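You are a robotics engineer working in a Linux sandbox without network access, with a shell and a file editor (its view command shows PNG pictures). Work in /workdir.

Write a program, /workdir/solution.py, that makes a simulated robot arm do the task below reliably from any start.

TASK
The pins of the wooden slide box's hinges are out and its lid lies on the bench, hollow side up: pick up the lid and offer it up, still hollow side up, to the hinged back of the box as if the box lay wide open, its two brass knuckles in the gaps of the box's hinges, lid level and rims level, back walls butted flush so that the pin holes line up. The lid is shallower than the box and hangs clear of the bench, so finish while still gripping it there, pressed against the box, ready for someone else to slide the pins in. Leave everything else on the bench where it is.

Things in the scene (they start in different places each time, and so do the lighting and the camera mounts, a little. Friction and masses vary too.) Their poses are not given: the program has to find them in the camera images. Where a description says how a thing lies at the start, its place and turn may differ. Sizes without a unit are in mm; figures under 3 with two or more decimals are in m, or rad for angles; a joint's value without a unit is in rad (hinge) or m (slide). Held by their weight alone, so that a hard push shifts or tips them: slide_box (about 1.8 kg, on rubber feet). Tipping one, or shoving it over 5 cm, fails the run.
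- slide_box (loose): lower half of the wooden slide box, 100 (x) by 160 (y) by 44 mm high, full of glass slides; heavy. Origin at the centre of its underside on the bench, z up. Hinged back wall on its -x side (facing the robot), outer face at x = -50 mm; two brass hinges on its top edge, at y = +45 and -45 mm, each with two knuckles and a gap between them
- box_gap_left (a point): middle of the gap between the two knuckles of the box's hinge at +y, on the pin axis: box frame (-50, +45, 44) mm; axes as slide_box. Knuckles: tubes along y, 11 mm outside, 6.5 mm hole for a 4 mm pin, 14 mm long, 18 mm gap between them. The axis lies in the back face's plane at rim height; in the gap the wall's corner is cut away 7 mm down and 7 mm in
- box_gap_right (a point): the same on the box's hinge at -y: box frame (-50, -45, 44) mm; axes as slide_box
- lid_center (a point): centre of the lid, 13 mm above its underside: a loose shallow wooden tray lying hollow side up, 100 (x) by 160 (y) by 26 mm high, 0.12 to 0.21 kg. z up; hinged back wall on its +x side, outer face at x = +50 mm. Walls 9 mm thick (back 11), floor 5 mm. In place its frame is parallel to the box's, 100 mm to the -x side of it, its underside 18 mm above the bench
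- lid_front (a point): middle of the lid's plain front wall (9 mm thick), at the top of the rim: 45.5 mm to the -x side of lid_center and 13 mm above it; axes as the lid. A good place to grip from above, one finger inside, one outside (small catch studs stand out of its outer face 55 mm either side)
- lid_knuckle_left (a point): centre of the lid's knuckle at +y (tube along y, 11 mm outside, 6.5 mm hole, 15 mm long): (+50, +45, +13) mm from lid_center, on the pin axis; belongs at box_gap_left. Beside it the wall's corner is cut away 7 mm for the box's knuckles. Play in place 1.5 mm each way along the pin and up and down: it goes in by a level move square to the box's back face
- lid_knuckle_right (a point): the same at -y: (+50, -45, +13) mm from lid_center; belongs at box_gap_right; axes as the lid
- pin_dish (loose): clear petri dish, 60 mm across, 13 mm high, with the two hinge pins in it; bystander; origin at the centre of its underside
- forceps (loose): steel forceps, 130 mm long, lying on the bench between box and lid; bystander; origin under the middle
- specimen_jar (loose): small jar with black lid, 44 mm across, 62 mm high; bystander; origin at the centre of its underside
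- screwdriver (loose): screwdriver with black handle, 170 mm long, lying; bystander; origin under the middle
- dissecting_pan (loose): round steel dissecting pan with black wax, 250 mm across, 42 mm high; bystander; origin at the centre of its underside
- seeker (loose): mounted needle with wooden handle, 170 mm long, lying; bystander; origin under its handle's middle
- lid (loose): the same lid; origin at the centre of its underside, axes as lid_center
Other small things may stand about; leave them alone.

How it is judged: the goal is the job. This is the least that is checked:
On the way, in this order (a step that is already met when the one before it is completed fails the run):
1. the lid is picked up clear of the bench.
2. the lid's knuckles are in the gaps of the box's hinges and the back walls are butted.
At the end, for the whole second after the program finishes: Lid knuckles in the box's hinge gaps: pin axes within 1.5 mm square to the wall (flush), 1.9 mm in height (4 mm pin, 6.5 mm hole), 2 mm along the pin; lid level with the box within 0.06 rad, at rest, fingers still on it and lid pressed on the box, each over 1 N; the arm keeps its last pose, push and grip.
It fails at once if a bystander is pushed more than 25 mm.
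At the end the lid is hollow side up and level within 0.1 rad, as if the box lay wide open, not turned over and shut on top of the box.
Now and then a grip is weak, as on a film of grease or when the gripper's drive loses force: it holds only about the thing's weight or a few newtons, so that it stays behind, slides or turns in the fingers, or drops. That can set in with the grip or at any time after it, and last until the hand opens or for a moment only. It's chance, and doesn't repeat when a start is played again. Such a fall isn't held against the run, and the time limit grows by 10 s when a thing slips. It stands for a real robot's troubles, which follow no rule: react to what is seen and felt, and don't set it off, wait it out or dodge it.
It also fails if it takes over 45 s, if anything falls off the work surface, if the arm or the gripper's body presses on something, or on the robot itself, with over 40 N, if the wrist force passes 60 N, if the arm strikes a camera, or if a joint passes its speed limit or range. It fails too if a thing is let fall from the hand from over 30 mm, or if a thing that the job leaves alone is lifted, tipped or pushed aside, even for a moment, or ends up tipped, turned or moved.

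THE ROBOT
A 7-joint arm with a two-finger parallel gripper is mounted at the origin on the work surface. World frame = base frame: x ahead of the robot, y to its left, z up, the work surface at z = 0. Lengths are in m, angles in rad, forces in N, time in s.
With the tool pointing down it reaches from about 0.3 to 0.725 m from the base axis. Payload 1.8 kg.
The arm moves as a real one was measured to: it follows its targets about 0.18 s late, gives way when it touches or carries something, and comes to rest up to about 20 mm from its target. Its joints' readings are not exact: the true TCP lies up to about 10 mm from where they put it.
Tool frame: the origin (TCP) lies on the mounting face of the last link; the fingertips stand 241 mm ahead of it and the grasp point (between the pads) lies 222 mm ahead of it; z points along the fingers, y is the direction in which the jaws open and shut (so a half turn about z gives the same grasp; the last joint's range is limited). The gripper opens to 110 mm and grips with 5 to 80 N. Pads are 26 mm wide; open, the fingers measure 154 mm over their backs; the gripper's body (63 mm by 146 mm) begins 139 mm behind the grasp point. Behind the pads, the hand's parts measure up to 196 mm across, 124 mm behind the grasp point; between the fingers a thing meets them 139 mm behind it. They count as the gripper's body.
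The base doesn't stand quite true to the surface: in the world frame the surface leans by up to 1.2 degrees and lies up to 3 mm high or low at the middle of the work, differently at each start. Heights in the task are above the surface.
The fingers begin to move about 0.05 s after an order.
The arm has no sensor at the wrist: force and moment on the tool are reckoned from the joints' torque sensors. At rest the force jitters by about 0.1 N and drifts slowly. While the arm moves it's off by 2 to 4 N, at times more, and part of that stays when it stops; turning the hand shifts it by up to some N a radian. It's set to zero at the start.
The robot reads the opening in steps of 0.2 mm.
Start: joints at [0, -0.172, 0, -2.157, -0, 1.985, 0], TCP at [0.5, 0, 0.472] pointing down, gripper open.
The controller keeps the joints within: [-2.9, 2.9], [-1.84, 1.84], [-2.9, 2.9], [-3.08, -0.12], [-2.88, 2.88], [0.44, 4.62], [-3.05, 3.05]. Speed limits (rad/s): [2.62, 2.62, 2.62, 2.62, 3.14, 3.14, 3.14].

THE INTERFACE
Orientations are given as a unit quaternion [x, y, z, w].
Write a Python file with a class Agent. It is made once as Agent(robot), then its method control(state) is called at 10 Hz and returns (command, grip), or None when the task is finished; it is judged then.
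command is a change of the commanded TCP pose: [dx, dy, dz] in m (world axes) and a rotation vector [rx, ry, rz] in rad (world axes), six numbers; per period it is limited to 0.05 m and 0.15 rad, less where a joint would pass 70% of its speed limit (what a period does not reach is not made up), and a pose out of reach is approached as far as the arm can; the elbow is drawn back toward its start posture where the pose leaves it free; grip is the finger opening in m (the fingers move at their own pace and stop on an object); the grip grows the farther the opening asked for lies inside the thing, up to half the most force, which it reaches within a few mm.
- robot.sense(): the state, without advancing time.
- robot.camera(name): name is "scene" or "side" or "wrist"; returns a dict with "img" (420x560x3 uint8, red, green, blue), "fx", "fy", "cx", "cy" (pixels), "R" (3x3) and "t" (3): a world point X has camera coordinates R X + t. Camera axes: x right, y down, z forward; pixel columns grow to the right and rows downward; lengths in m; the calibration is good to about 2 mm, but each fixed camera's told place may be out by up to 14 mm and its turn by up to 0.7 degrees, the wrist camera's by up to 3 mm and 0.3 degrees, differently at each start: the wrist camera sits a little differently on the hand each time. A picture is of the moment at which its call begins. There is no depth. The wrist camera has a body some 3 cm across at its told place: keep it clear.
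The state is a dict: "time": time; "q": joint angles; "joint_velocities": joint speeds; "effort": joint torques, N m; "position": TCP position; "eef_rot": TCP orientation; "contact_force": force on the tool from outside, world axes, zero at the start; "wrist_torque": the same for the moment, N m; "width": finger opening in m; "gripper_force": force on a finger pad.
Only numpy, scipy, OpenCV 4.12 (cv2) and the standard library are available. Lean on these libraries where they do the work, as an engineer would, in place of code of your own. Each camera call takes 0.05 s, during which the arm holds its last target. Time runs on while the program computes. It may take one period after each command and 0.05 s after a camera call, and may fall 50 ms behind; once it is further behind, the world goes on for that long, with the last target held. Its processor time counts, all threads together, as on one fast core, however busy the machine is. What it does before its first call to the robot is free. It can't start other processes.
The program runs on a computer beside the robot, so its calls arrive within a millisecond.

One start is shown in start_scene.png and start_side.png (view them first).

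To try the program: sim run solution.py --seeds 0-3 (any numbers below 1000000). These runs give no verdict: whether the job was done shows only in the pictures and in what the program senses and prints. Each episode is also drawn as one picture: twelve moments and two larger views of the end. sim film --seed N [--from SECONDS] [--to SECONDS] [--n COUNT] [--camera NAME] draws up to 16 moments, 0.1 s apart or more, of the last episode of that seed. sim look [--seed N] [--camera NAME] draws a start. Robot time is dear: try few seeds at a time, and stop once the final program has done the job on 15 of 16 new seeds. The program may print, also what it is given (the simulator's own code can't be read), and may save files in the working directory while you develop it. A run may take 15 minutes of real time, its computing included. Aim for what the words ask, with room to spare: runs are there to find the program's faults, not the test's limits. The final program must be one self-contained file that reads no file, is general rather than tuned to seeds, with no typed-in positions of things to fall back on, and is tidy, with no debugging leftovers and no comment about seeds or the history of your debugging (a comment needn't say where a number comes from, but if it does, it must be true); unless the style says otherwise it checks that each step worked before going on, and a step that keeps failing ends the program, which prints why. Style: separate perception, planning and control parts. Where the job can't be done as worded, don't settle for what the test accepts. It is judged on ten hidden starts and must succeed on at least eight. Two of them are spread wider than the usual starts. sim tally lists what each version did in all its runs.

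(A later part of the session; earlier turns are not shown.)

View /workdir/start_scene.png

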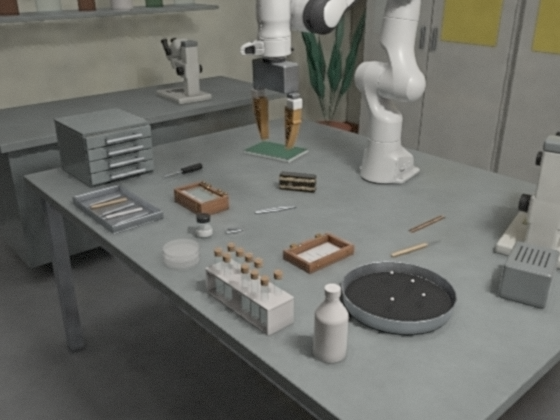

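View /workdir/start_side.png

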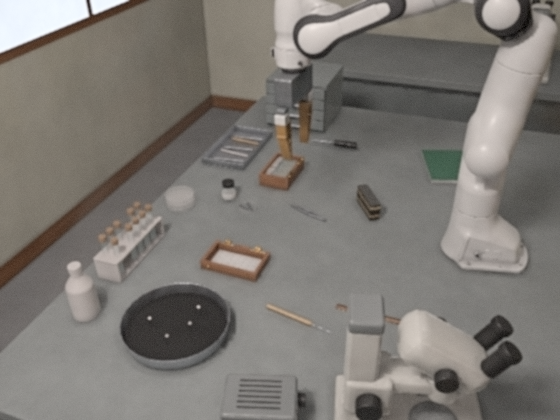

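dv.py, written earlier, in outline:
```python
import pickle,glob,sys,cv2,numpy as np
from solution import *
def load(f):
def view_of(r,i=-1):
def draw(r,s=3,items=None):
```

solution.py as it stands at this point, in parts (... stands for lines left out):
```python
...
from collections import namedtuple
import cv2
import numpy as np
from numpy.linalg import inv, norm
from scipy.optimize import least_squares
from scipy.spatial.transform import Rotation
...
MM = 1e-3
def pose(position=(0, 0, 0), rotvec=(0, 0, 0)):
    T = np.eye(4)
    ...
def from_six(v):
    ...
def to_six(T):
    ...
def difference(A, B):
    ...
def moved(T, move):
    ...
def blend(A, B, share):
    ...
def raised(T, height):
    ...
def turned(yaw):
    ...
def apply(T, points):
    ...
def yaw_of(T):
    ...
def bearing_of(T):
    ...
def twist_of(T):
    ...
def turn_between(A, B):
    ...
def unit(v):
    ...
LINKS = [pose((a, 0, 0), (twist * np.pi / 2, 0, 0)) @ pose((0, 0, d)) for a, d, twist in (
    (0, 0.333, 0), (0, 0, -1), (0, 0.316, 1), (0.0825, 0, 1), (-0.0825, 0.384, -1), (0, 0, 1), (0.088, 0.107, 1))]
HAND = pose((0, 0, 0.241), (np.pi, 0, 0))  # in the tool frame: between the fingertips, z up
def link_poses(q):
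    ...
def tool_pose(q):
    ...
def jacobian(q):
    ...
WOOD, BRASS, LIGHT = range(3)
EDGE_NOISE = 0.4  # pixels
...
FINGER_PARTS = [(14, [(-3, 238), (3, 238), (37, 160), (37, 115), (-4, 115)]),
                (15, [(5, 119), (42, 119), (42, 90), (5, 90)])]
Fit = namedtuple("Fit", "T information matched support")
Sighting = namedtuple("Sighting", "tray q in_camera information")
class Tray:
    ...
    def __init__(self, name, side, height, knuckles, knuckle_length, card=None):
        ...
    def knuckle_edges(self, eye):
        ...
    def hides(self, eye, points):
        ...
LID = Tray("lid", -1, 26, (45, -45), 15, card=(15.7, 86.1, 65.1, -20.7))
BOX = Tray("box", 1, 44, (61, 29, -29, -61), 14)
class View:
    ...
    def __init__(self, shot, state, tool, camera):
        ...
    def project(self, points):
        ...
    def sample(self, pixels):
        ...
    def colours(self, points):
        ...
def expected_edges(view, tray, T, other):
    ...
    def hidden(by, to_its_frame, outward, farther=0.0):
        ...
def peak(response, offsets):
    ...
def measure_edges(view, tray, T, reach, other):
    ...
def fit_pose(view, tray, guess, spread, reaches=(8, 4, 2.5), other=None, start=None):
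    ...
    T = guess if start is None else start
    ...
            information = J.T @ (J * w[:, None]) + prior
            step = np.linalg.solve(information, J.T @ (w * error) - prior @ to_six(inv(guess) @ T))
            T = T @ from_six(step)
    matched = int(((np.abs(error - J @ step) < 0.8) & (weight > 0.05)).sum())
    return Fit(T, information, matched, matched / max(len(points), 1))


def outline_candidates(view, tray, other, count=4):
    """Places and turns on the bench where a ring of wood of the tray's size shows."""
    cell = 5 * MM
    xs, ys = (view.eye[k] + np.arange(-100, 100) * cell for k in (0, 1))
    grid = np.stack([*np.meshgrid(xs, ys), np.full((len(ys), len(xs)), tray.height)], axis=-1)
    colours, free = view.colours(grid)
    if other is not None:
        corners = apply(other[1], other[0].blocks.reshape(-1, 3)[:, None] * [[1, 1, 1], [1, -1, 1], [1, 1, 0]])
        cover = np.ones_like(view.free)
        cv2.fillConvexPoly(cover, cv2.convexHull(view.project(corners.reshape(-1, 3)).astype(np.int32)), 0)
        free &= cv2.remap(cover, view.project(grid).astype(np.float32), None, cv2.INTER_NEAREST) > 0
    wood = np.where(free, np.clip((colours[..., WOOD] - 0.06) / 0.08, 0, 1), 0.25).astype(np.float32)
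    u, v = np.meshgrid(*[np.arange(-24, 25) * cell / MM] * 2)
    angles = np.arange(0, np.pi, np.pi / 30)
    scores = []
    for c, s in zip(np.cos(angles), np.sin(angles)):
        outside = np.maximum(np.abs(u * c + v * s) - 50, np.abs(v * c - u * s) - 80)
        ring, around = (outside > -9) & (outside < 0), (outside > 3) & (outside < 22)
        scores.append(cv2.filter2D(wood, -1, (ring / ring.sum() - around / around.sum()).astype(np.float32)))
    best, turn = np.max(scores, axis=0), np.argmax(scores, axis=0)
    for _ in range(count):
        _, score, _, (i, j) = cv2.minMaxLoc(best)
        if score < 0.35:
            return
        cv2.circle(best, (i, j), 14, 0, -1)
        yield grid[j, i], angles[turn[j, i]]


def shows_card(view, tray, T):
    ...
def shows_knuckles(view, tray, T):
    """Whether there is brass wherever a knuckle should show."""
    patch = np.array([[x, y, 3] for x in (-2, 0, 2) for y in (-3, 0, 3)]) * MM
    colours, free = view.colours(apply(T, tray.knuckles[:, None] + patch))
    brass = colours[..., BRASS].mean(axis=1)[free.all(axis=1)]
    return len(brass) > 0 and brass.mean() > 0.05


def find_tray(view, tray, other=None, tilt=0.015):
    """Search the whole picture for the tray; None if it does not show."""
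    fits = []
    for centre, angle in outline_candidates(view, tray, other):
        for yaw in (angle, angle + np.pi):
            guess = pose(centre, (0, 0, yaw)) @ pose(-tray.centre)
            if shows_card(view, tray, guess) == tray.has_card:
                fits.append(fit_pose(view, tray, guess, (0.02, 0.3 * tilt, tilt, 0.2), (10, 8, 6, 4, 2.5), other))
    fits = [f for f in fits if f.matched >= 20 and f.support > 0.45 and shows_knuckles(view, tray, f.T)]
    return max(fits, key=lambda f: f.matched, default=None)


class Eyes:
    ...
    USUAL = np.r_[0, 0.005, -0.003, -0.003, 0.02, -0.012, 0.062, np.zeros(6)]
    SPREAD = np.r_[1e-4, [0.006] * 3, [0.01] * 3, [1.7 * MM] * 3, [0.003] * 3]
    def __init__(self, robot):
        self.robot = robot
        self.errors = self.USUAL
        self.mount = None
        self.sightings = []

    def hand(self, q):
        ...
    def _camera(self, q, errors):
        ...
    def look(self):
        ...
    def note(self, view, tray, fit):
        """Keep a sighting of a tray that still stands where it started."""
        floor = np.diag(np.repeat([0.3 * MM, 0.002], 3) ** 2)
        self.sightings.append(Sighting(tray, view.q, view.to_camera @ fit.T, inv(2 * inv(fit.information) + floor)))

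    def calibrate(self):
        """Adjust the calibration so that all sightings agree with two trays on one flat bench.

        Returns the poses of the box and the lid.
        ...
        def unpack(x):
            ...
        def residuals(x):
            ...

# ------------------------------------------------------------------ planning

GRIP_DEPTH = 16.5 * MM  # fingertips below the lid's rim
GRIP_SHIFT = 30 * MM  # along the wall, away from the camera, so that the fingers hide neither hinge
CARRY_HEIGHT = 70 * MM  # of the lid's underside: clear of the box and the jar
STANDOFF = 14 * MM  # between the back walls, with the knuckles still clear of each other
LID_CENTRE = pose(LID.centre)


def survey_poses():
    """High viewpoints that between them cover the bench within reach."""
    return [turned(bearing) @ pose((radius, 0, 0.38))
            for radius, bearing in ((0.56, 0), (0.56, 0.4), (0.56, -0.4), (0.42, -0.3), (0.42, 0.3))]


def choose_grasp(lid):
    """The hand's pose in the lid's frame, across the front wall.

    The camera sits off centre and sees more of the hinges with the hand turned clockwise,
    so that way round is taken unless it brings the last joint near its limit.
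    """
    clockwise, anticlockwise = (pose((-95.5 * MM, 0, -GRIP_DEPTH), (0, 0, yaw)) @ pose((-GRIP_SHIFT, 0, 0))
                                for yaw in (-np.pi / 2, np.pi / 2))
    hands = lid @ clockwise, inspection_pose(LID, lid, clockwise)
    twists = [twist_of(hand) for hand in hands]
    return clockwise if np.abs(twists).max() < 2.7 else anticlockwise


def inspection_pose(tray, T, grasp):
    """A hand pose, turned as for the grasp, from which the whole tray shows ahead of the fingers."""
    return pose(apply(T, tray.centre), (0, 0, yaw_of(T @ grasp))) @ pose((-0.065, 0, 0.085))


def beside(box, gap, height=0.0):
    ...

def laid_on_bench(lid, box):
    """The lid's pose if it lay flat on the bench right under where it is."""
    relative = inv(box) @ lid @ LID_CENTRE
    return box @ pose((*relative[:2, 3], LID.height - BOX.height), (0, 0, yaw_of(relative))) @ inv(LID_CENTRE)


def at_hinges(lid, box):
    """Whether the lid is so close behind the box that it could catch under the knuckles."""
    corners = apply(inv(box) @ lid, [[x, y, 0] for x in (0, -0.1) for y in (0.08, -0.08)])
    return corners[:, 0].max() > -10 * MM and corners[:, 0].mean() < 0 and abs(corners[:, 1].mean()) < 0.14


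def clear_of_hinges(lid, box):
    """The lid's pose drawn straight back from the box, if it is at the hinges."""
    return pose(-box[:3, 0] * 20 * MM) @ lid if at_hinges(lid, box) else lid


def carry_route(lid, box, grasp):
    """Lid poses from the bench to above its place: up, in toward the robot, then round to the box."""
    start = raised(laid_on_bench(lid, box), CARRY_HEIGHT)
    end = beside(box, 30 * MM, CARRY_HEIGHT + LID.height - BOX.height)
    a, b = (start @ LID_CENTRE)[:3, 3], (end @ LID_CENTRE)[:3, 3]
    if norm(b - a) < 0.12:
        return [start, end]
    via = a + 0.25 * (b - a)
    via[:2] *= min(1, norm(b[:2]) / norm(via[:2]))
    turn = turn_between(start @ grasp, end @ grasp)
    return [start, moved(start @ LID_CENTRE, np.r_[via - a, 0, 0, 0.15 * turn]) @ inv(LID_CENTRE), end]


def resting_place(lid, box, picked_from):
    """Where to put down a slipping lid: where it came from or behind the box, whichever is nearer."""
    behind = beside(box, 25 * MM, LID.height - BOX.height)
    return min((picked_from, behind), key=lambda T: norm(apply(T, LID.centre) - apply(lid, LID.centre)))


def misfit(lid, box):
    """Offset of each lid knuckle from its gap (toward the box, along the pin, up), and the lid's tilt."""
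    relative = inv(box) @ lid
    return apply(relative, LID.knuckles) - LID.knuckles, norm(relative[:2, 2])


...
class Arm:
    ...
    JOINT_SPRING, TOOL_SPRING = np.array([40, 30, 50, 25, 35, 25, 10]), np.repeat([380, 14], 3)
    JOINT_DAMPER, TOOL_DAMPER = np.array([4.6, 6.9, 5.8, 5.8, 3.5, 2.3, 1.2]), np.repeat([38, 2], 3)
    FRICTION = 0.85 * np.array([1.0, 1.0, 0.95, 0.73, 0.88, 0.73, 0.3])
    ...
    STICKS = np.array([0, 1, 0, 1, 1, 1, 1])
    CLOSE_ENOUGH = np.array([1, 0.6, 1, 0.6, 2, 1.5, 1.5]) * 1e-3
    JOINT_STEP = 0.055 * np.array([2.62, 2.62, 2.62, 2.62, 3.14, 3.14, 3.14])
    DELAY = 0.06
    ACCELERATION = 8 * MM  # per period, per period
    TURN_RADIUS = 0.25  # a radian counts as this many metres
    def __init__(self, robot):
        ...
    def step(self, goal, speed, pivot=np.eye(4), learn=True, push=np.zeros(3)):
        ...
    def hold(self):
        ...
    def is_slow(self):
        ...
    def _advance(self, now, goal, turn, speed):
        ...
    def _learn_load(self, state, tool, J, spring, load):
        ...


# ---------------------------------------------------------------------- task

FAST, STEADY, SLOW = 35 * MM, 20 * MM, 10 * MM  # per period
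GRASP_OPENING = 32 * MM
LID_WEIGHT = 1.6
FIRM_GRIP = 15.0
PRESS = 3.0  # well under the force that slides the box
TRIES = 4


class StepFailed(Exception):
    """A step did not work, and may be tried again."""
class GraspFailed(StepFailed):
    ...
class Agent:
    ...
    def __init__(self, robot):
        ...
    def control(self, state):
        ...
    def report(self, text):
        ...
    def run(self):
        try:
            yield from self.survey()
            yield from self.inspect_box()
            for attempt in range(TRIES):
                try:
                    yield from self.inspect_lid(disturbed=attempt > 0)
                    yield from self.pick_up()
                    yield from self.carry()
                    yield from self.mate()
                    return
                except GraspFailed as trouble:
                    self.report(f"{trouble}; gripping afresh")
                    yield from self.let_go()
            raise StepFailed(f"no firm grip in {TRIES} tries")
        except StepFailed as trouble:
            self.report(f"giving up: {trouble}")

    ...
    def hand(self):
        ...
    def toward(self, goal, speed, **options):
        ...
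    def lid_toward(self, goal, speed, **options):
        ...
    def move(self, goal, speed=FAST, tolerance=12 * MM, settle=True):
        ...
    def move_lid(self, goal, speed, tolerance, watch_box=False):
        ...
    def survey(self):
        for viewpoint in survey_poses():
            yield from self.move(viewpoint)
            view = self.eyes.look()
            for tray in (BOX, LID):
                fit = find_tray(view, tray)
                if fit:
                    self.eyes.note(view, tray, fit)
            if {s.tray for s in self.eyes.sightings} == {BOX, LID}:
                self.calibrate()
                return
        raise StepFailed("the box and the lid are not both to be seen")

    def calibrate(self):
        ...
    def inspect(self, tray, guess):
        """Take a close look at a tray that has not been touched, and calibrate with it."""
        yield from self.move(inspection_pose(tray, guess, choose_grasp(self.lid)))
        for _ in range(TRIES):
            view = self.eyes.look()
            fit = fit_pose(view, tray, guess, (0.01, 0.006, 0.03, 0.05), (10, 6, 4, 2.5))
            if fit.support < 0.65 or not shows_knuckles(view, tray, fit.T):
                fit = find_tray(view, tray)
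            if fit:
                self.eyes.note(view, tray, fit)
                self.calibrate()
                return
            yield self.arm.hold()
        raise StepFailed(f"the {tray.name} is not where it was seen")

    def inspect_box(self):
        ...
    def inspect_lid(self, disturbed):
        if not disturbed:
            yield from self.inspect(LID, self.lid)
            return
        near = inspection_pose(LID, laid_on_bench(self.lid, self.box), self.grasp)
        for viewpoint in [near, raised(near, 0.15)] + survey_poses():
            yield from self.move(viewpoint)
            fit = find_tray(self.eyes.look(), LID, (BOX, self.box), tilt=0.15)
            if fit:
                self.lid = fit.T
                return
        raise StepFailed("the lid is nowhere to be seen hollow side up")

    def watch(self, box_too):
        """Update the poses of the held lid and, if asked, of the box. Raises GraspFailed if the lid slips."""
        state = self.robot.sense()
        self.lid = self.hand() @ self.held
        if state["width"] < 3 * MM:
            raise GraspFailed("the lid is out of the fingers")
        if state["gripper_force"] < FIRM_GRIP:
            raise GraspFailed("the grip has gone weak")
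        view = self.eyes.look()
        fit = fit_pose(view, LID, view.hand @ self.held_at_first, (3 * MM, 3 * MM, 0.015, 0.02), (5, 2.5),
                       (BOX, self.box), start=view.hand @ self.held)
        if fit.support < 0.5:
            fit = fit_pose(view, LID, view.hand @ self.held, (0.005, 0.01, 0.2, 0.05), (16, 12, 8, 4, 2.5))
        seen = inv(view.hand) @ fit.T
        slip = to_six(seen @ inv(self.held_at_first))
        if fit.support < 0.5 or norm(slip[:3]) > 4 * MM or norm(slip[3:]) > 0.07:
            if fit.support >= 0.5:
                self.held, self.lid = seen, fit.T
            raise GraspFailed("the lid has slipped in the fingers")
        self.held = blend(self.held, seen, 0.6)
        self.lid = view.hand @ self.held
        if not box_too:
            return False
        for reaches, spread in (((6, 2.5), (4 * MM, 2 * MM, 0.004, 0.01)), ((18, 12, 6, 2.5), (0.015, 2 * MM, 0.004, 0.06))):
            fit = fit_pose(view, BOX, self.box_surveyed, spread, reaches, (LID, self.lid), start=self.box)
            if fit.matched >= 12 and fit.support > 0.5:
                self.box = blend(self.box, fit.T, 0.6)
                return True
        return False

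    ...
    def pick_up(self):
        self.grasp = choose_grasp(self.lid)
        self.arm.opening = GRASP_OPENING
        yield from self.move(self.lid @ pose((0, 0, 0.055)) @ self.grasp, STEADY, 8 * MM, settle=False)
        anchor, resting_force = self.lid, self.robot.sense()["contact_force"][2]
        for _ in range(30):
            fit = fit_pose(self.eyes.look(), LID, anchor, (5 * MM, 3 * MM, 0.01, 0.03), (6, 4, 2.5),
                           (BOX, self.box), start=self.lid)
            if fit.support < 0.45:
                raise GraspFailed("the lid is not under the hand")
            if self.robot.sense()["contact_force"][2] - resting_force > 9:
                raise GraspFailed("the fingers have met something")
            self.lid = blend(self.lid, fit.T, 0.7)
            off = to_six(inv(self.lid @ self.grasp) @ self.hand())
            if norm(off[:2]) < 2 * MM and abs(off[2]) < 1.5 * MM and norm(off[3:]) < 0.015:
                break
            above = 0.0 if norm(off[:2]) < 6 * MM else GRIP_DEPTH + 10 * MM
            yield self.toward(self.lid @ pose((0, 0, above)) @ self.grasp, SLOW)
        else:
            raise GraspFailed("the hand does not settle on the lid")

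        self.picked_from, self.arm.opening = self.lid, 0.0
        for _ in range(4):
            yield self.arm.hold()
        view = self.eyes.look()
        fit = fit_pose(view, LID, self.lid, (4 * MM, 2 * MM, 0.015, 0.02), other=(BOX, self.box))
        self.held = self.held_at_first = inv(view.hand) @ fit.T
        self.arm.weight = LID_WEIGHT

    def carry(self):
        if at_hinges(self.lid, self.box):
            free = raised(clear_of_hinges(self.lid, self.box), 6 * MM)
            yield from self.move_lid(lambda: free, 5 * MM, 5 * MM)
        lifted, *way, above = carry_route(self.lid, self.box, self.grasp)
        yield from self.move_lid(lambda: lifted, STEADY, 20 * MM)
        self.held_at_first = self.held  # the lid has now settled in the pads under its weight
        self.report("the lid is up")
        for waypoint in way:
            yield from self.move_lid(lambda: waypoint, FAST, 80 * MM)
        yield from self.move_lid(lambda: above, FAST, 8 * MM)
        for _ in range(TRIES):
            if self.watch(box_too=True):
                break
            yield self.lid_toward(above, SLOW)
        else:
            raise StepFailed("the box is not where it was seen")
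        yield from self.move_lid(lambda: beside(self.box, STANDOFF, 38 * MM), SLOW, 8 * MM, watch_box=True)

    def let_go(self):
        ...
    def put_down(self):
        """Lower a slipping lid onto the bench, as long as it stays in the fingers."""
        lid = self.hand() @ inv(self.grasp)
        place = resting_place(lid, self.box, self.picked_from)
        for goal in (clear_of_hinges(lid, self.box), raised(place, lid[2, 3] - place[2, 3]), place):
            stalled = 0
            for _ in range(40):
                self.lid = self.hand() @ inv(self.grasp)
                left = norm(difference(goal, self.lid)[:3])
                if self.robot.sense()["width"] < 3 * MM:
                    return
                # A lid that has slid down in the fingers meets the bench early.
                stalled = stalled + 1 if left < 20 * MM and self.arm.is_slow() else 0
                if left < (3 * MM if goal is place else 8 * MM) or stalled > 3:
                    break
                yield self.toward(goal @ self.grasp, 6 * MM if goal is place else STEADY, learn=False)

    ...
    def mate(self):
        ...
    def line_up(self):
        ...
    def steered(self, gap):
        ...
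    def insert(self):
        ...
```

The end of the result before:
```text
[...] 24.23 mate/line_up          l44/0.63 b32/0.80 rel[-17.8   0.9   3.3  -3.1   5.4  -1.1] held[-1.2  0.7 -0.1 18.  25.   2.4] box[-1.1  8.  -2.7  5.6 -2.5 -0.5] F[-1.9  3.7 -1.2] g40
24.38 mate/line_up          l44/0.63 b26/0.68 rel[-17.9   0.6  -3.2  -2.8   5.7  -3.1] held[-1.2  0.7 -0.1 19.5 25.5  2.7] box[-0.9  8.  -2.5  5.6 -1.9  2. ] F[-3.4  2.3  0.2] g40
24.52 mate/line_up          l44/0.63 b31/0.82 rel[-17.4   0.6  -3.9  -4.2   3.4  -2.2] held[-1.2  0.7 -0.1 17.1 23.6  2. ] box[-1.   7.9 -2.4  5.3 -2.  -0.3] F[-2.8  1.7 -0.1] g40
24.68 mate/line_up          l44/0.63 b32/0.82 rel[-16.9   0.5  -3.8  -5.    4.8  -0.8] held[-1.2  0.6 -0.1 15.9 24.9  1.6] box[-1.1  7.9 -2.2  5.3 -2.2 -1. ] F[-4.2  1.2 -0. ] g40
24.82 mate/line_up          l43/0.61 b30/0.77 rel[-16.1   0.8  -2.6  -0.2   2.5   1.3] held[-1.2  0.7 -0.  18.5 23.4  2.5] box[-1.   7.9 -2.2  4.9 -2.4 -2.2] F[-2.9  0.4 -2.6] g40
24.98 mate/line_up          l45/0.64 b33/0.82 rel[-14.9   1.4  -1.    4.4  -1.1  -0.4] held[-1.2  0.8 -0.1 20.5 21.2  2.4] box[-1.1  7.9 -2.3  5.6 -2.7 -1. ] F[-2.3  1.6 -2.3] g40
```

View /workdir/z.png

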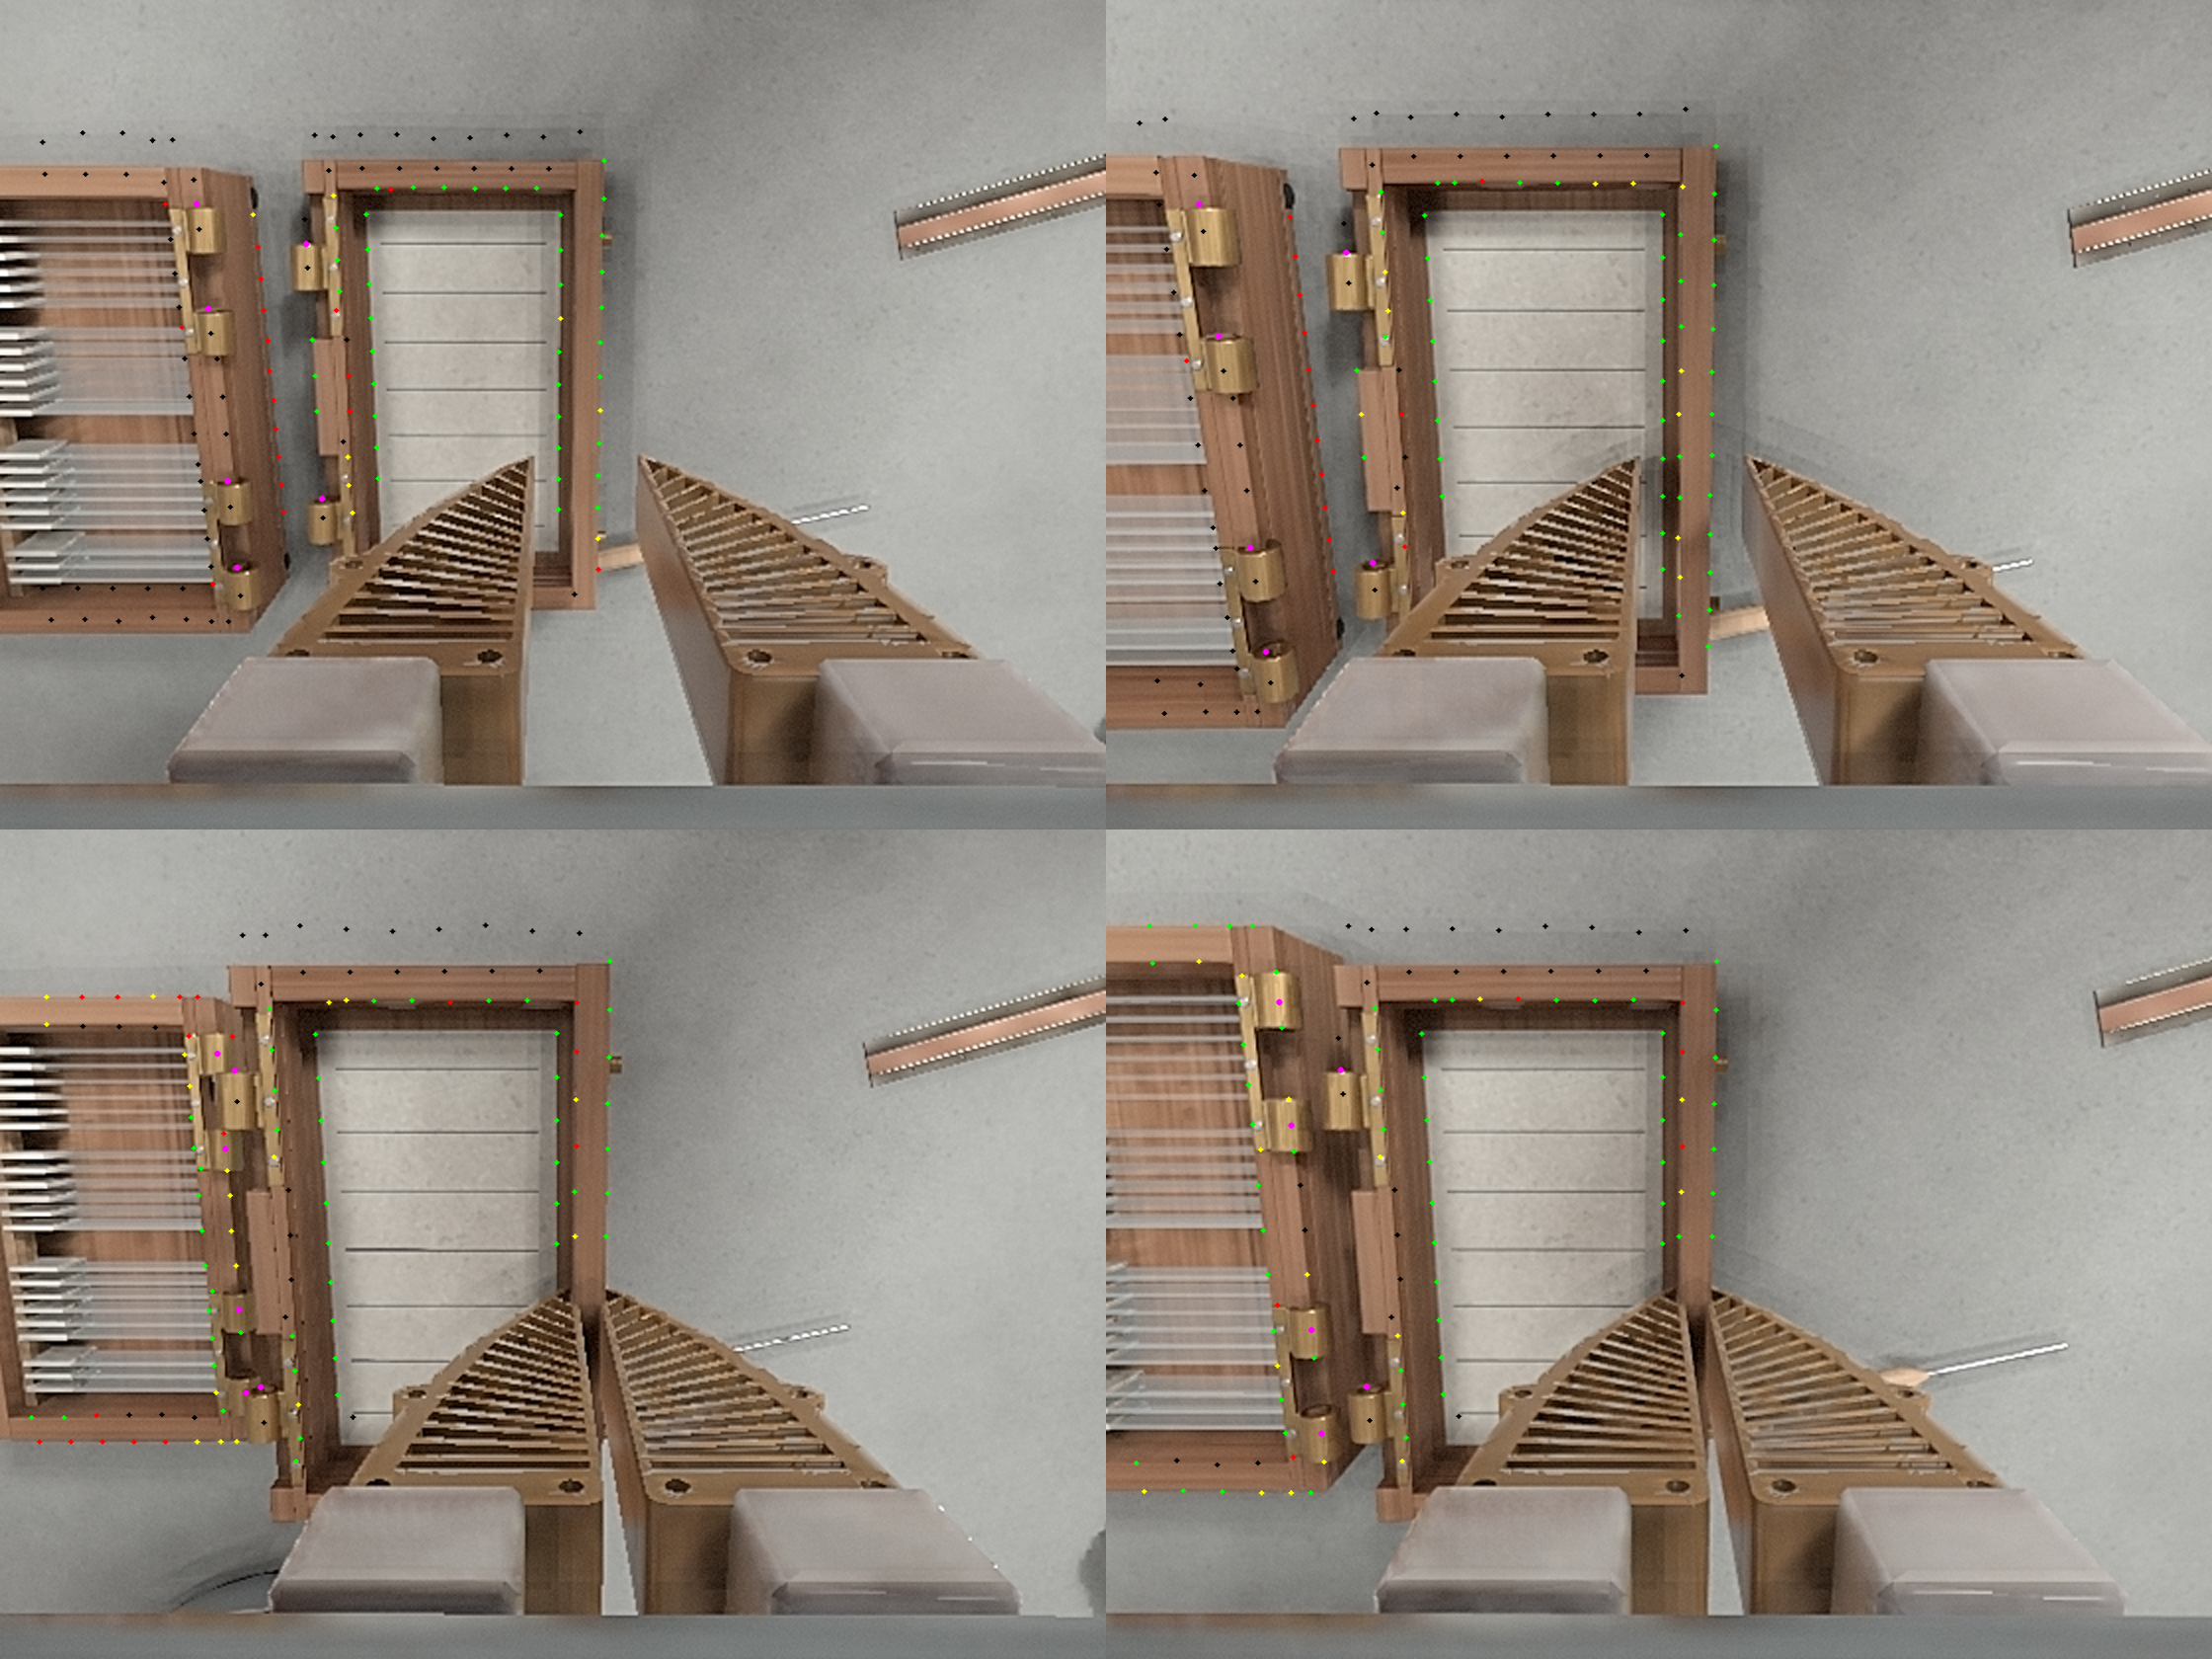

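```bash
cd /workdir && python3 - <<'E'
s=open('solution.py').read()
def rep(a,b):
    global s
    assert s.count(a)==1,(s.count(a),a)
    s=s.replace(a,b)

rep('''def outline_candidates(''','''def track(view, tray, guess, spread, start, other):
    """Fit a tray near its last pose. A poor fit may have caught the wrong side of a wall, so then try around it."""
    near = fit_pose(view, tray, guess, spread, (6, 2.5), other, start)
    if near.support > 0.72:
        return near
    around = max((fit_pose(view, tray, guess, spread, (10, 5, 2.5), other, start @ pose((x * MM, y * MM, 0)))
                  for x, y in ((8, 0), (-8, 0), (0, 8), (0, -8))), key=lambda f: f.matched)
    return around if around.matched > 1.15 * near.matched else near


def outline_candidates(''')
rep('''def find_tray(''','''def shows_bare_bench(view, points):
    """Whether the picture is plain, uncoloured and about as bright as the bench at each point."""
    light = cv2.GaussianBlur(view.channels[..., LIGHT], (0, 0), 0.8)
    contrast = cv2.morphologyEx(light, cv2.MORPH_GRADIENT, np.ones((5, 5), np.uint8))
    colour = cv2.blur(np.abs(view.channels[..., :LIGHT]).max(axis=2), (5, 5))
    bare = (contrast < 0.2 * light) & (colour < 0.1 * light) & (light > 0.45 * np.median(light))
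    return cv2.remap(view.free * bare, view.project(points).astype(np.float32), None, cv2.INTER_NEAREST) > 0


def find_tray(''')
rep('''        self.sightings = []
''','''        self.sightings = []
        self.views = set()
''')
rep('''inv(2 * inv(fit.information) + floor)))
''','''inv(2 * inv(fit.information) + floor)))
        self.views.add(view)

    def saw_bare_bench(self, points):
        return np.any([shows_bare_bench(view, points) for view in self.views], axis=0)
''')
a=s.index('def choose_grasp(lid):'); b=s.index('def inspection_pose(')
s=s[:a]+'''def choose_grasp(lid, box, preferred=CLOCKWISE):
    """The preferred grasp, unless it brings the last joint near its limit and the other does less so."""
    def twist(grasp):
        hands = lid @ grasp, box @ grasp, inspection_pose(LID, lid, grasp), inspection_pose(BOX, box, grasp)
        return max(abs(twist_of(hand)) for hand in hands)

    return preferred if twist(preferred) < 2.7 else min((CLOCKWISE, ANTICLOCKWISE), key=twist)


'''+s[b:]
rep('''LID_CENTRE = pose(LID.centre)
''','''LID_CENTRE = pose(LID.centre)
# The hand's pose in the lid's frame, across the front wall, either way round.
# The camera sits off centre and sees more of the hinges with the hand turned clockwise.
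CLOCKWISE, ANTICLOCKWISE = (pose((-95.5 * MM, 0, -GRIP_DEPTH), (0, 0, yaw)) @ pose((-GRIP_SHIFT, 0, 0))
                            for yaw in (-np.pi / 2, np.pi / 2))
''')
a=s.index('def at_hinges('); b=s.index('def carry_route(')
s=s[:a]+'''def clear_of_hinges(lid, box):
    """The lid's pose, drawn straight back from the box if it is close enough to catch under the knuckles."""
    corners = apply(inv(box) @ lid, [[x, y, 0] for x in (0, -0.1) for y in (0.08, -0.08)])
    behind = corners[:, 0].mean() < 0 and abs(corners[:, 1].mean()) < 0.14
    return pose(-box[:3, 0] * max(0.0, corners[:, 0].max() + STANDOFF)) @ lid if behind else lid


'''+s[b:]
a=s.index('def resting_place('); b=s.index('def misfit(')
s=s[:a]+'''def resting_place(lid, box, picked_from, is_bare):
    """Where to put down a slipping lid: the nearest bare patch of bench, or else where it came from."""
    under = laid_on_bench(lid, box)
    steps = np.arange(-60, 61) * 4 * MM
    shifts = np.stack(np.meshgrid(steps, steps, [0]), axis=-1)[:, :, 0]
    centres = apply(under, shifts + LID.centre - [0, 0, LID.height])
    footprint = np.ones((45, 36), np.uint8)  # the lid with a margin, and the open fingers at its front
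    room = cv2.erode(is_bare(centres).astype(np.uint8), footprint, anchor=(20, 22), borderValue=0) > 0
    room &= np.abs(norm(centres, axis=-1) - 0.51) < 0.14  # well within reach
    places = [under @ pose(min(shifts[room], key=norm))] if room.any() else []
    return min(places + [picked_from], key=lambda T: distance(T, under))


def put_down_route(lid, box, place):
    """Lid poses to a place on the bench, by way of carrying height unless it is close by."""
    clear = clear_of_hinges(lid, box)
    height = lid[2, 3] - place[2, 3]
    if distance(laid_on_bench(lid, box), place) < 50 * MM:
        return [clear, raised(place, height), place]
    return [clear, raised(clear, CARRY_HEIGHT - height), raised(place, CARRY_HEIGHT), place]


def distance(lid, other_lid):
    return norm(apply(lid, LID.centre) - apply(other_lid, LID.centre))


'''+s[b:]
rep('FIRM_GRIP = 15.0','FIRM_GRIP = 30.0')
rep('TRIES = 4\n','TRIES, GRIP_TRIES = 4, 7\n')
rep('for attempt in range(TRIES)','for attempt in range(GRIP_TRIES)')
rep('no firm grip in {TRIES}','no firm grip in {GRIP_TRIES}')
rep('''                self.calibrate()
                return
        raise StepFailed("the box and''','''                self.calibrate()
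                self.grasp = choose_grasp(self.lid, self.box)
                return
        raise StepFailed("the box and''')
rep('inspection_pose(tray, guess, choose_grasp(self.lid))','inspection_pose(tray, guess, self.grasp)')
rep('''        near = inspection_pose(LID, laid_on_bench(self.lid, self.box), self.grasp)
        for viewpoint in [near, raised(near, 0.15)] + survey_poses():
            yield from self.move(viewpoint)
            fit = find_tray(self.eyes.look(), LID, (BOX, self.box), tilt=0.15)
            if fit:
                self.lid = fit.T
''','''        near = inspection_pose(LID, laid_on_bench(self.lid, self.box), self.grasp)
        for viewpoint in [near, raised(near, 0.15)] + survey_poses():
            yield from self.move(viewpoint)
            fit = find_tray(self.eyes.look(), LID, (BOX, self.box), tilt=0.15)
            if fit:
                self.lid, self.grasp = fit.T, choose_grasp(fit.T, self.box, self.grasp)
''')
rep('''        self.grasp = choose_grasp(self.lid)
        self.arm.opening''','''        self.arm.opening''')
rep('''            fit = fit_pose(self.eyes.look(), LID, anchor, (5 * MM, 3 * MM, 0.01, 0.03), (6, 4, 2.5),
                           (BOX, self.box), start=self.lid)
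''','''            fit = track(self.eyes.look(), LID, anchor, (5 * MM, 3 * MM, 0.01, 0.03), self.lid, (BOX, self.box))
''')
rep('''        fit = fit_pose(view, LID, self.lid, (4 * MM, 2 * MM, 0.015, 0.02), other=(BOX, self.box))
''','''        fit = track(view, LID, self.lid, (4 * MM, 2 * MM, 0.015, 0.02), self.lid, (BOX, self.box))
''')
rep('''        fit = fit_pose(view, LID, view.hand @ self.held_at_first, (3 * MM, 3 * MM, 0.015, 0.02), (5, 2.5),
                       (BOX, self.box), start=view.hand @ self.held)
''','''        gripped = view.hand @ self.held_at_first
        fit = fit_pose(view, LID, gripped, (3 * MM, 3 * MM, 0.015, 0.02), (5, 3, 2.5), (BOX, self.box))
''')
rep('''        for reaches, spread in (((6, 2.5), (4 * MM, 2 * MM, 0.004, 0.01)), ((18, 12, 6, 2.5), (0.015, 2 * MM, 0.004, 0.06))):
            fit = fit_pose(view, BOX, self.box_surveyed, spread, reaches, (LID, self.lid), start=self.box)
            if fit.matched >= 12 and fit.support > 0.5:
                self.box = blend(self.box, fit.T, 0.6)
                return True
        return False
''','''        fit = track(view, BOX, self.box_surveyed, (6 * MM, 2 * MM, 0.004, 0.015), self.box, (LID, self.lid))
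        if fit.matched < 12 or fit.support < 0.5:
            return False
        self.box = blend(self.box, fit.T, 0.6)
        return True
''')
rep('''        if at_hinges(self.lid, self.box):
            free = raised(clear_of_hinges(self.lid, self.box), 6 * MM)
            yield from self.move_lid(lambda: free, 5 * MM, 5 * MM)
''','''        just_clear = raised(clear_of_hinges(self.lid, self.box), 10 * MM)
        yield from self.move_lid(lambda: just_clear, 5 * MM, 5 * MM)
''')
rep('''        place = resting_place(lid, self.box, self.picked_from)
        for goal in (clear_of_hinges(lid, self.box), raised(place, lid[2, 3] - place[2, 3]), place):
''','''        place = resting_place(lid, self.box, self.picked_from, self.eyes.saw_bare_bench)
        for goal in put_down_route(lid, self.box, place):
''')
open('solution.py','w').write(s)
E
cat > bb.py <<'E'
from dv import *
import time
F=sorted(glob.glob('d/r_*')); I=[]
for i in (0,1,2,3,4,6,7,8,13,14,15,16):
    L=load(F[i]); S=[r for r in L if r['shots'] and r['st']['time']<7 and 'pick' not in r['ph'] or (r['shots'] and 'pick_up/move'==r['ph'] and r['st']['time']<7)]
    V=[view_of(r) for r in S][:3]; box=L[-1]['sv']
    print(i,[round(r['st']['time'],1) for r in S],'minforce',min(r['st']['gripper_force'] for r in L if 'carry' in r['ph'] or 'mate' in r['ph']))
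    bare=lambda p:np.any([shows_bare_bench(v,p) for v in V],axis=0)
    xs=np.arange(780,250,-1.25)*MM; ys=np.arange(420,-420,-1.25)*MM
    G=np.stack([*np.meshgrid(xs,ys,indexing='ij'),np.full((len(xs),len(ys)),box[2,3]-.044)],-1)
    o=cv2.remap(S[0]['shots'][-1][1]['img'][...,::-1].copy(),V[0].project(G).astype(np.float32),None,cv2.INTER_LINEAR)
    o[~bare(G),2]=255
    pf=[r for r in L if 'pick' in r['ph']][0]['lid']; C=[r['lid'] for r in L if 'carry' in r['ph']]
    mid=min(C,key=lambda T:abs(distance(T,pf)-distance(T,box)))
    for lid,c in ((beside(box,0),(0,255,0)),(mid,(255,0,0))):
        t=time.time(); P=resting_place(lid,box,pf,bare); t=time.time()-t
        for T,w in ((lid,1),(P,2)):
            q=apply(T,[[0,.08,0],[-.1,.08,0],[-.1,-.08,0],[0,-.08,0]]); cv2.polylines(o,[np.c_[(0.42-q[:,1])*800,(0.78-q[:,0])*800].astype(np.int32)],True,c,w)
    I.append(o)
print(t)
cv2.imwrite('z.png',np.vstack([np.hstack(I[k:k+3]) for k in range(0,12,3)]))
E
python3 bb.py
```

View /workdir/z.png

```text
0 [1.1, 3.3, 4.9] minforce 40.00395320355892
1 [1.1, 3.1, 4.9] minforce 39.98409993946552
2 [1.1, 2.9, 5.6] minforce 39.9829638004303
3 [1.1, 3.2, 4.8] minforce 39.98878441751003
4 [1.1, 3.3, 5.2] minforce 39.98885480698391
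6 [1.1, 3.4, 6.1] minforce 39.99983489513397
7 [1.1, 3.3, 5.0] minforce 39.998373202979565
8 [1.1, 3.2, 5.8] minforce 39.99716743826866
13 [1.1, 3.0] minforce 39.966431334614754
14 [1.1, 3.3] minforce 39.99476175980817
15 [1.1, 3.2] minforce 39.991238354025995
16 [1.1, 3.0, 5.1] minforce 23.57672419399023
0.0534970760345459
```

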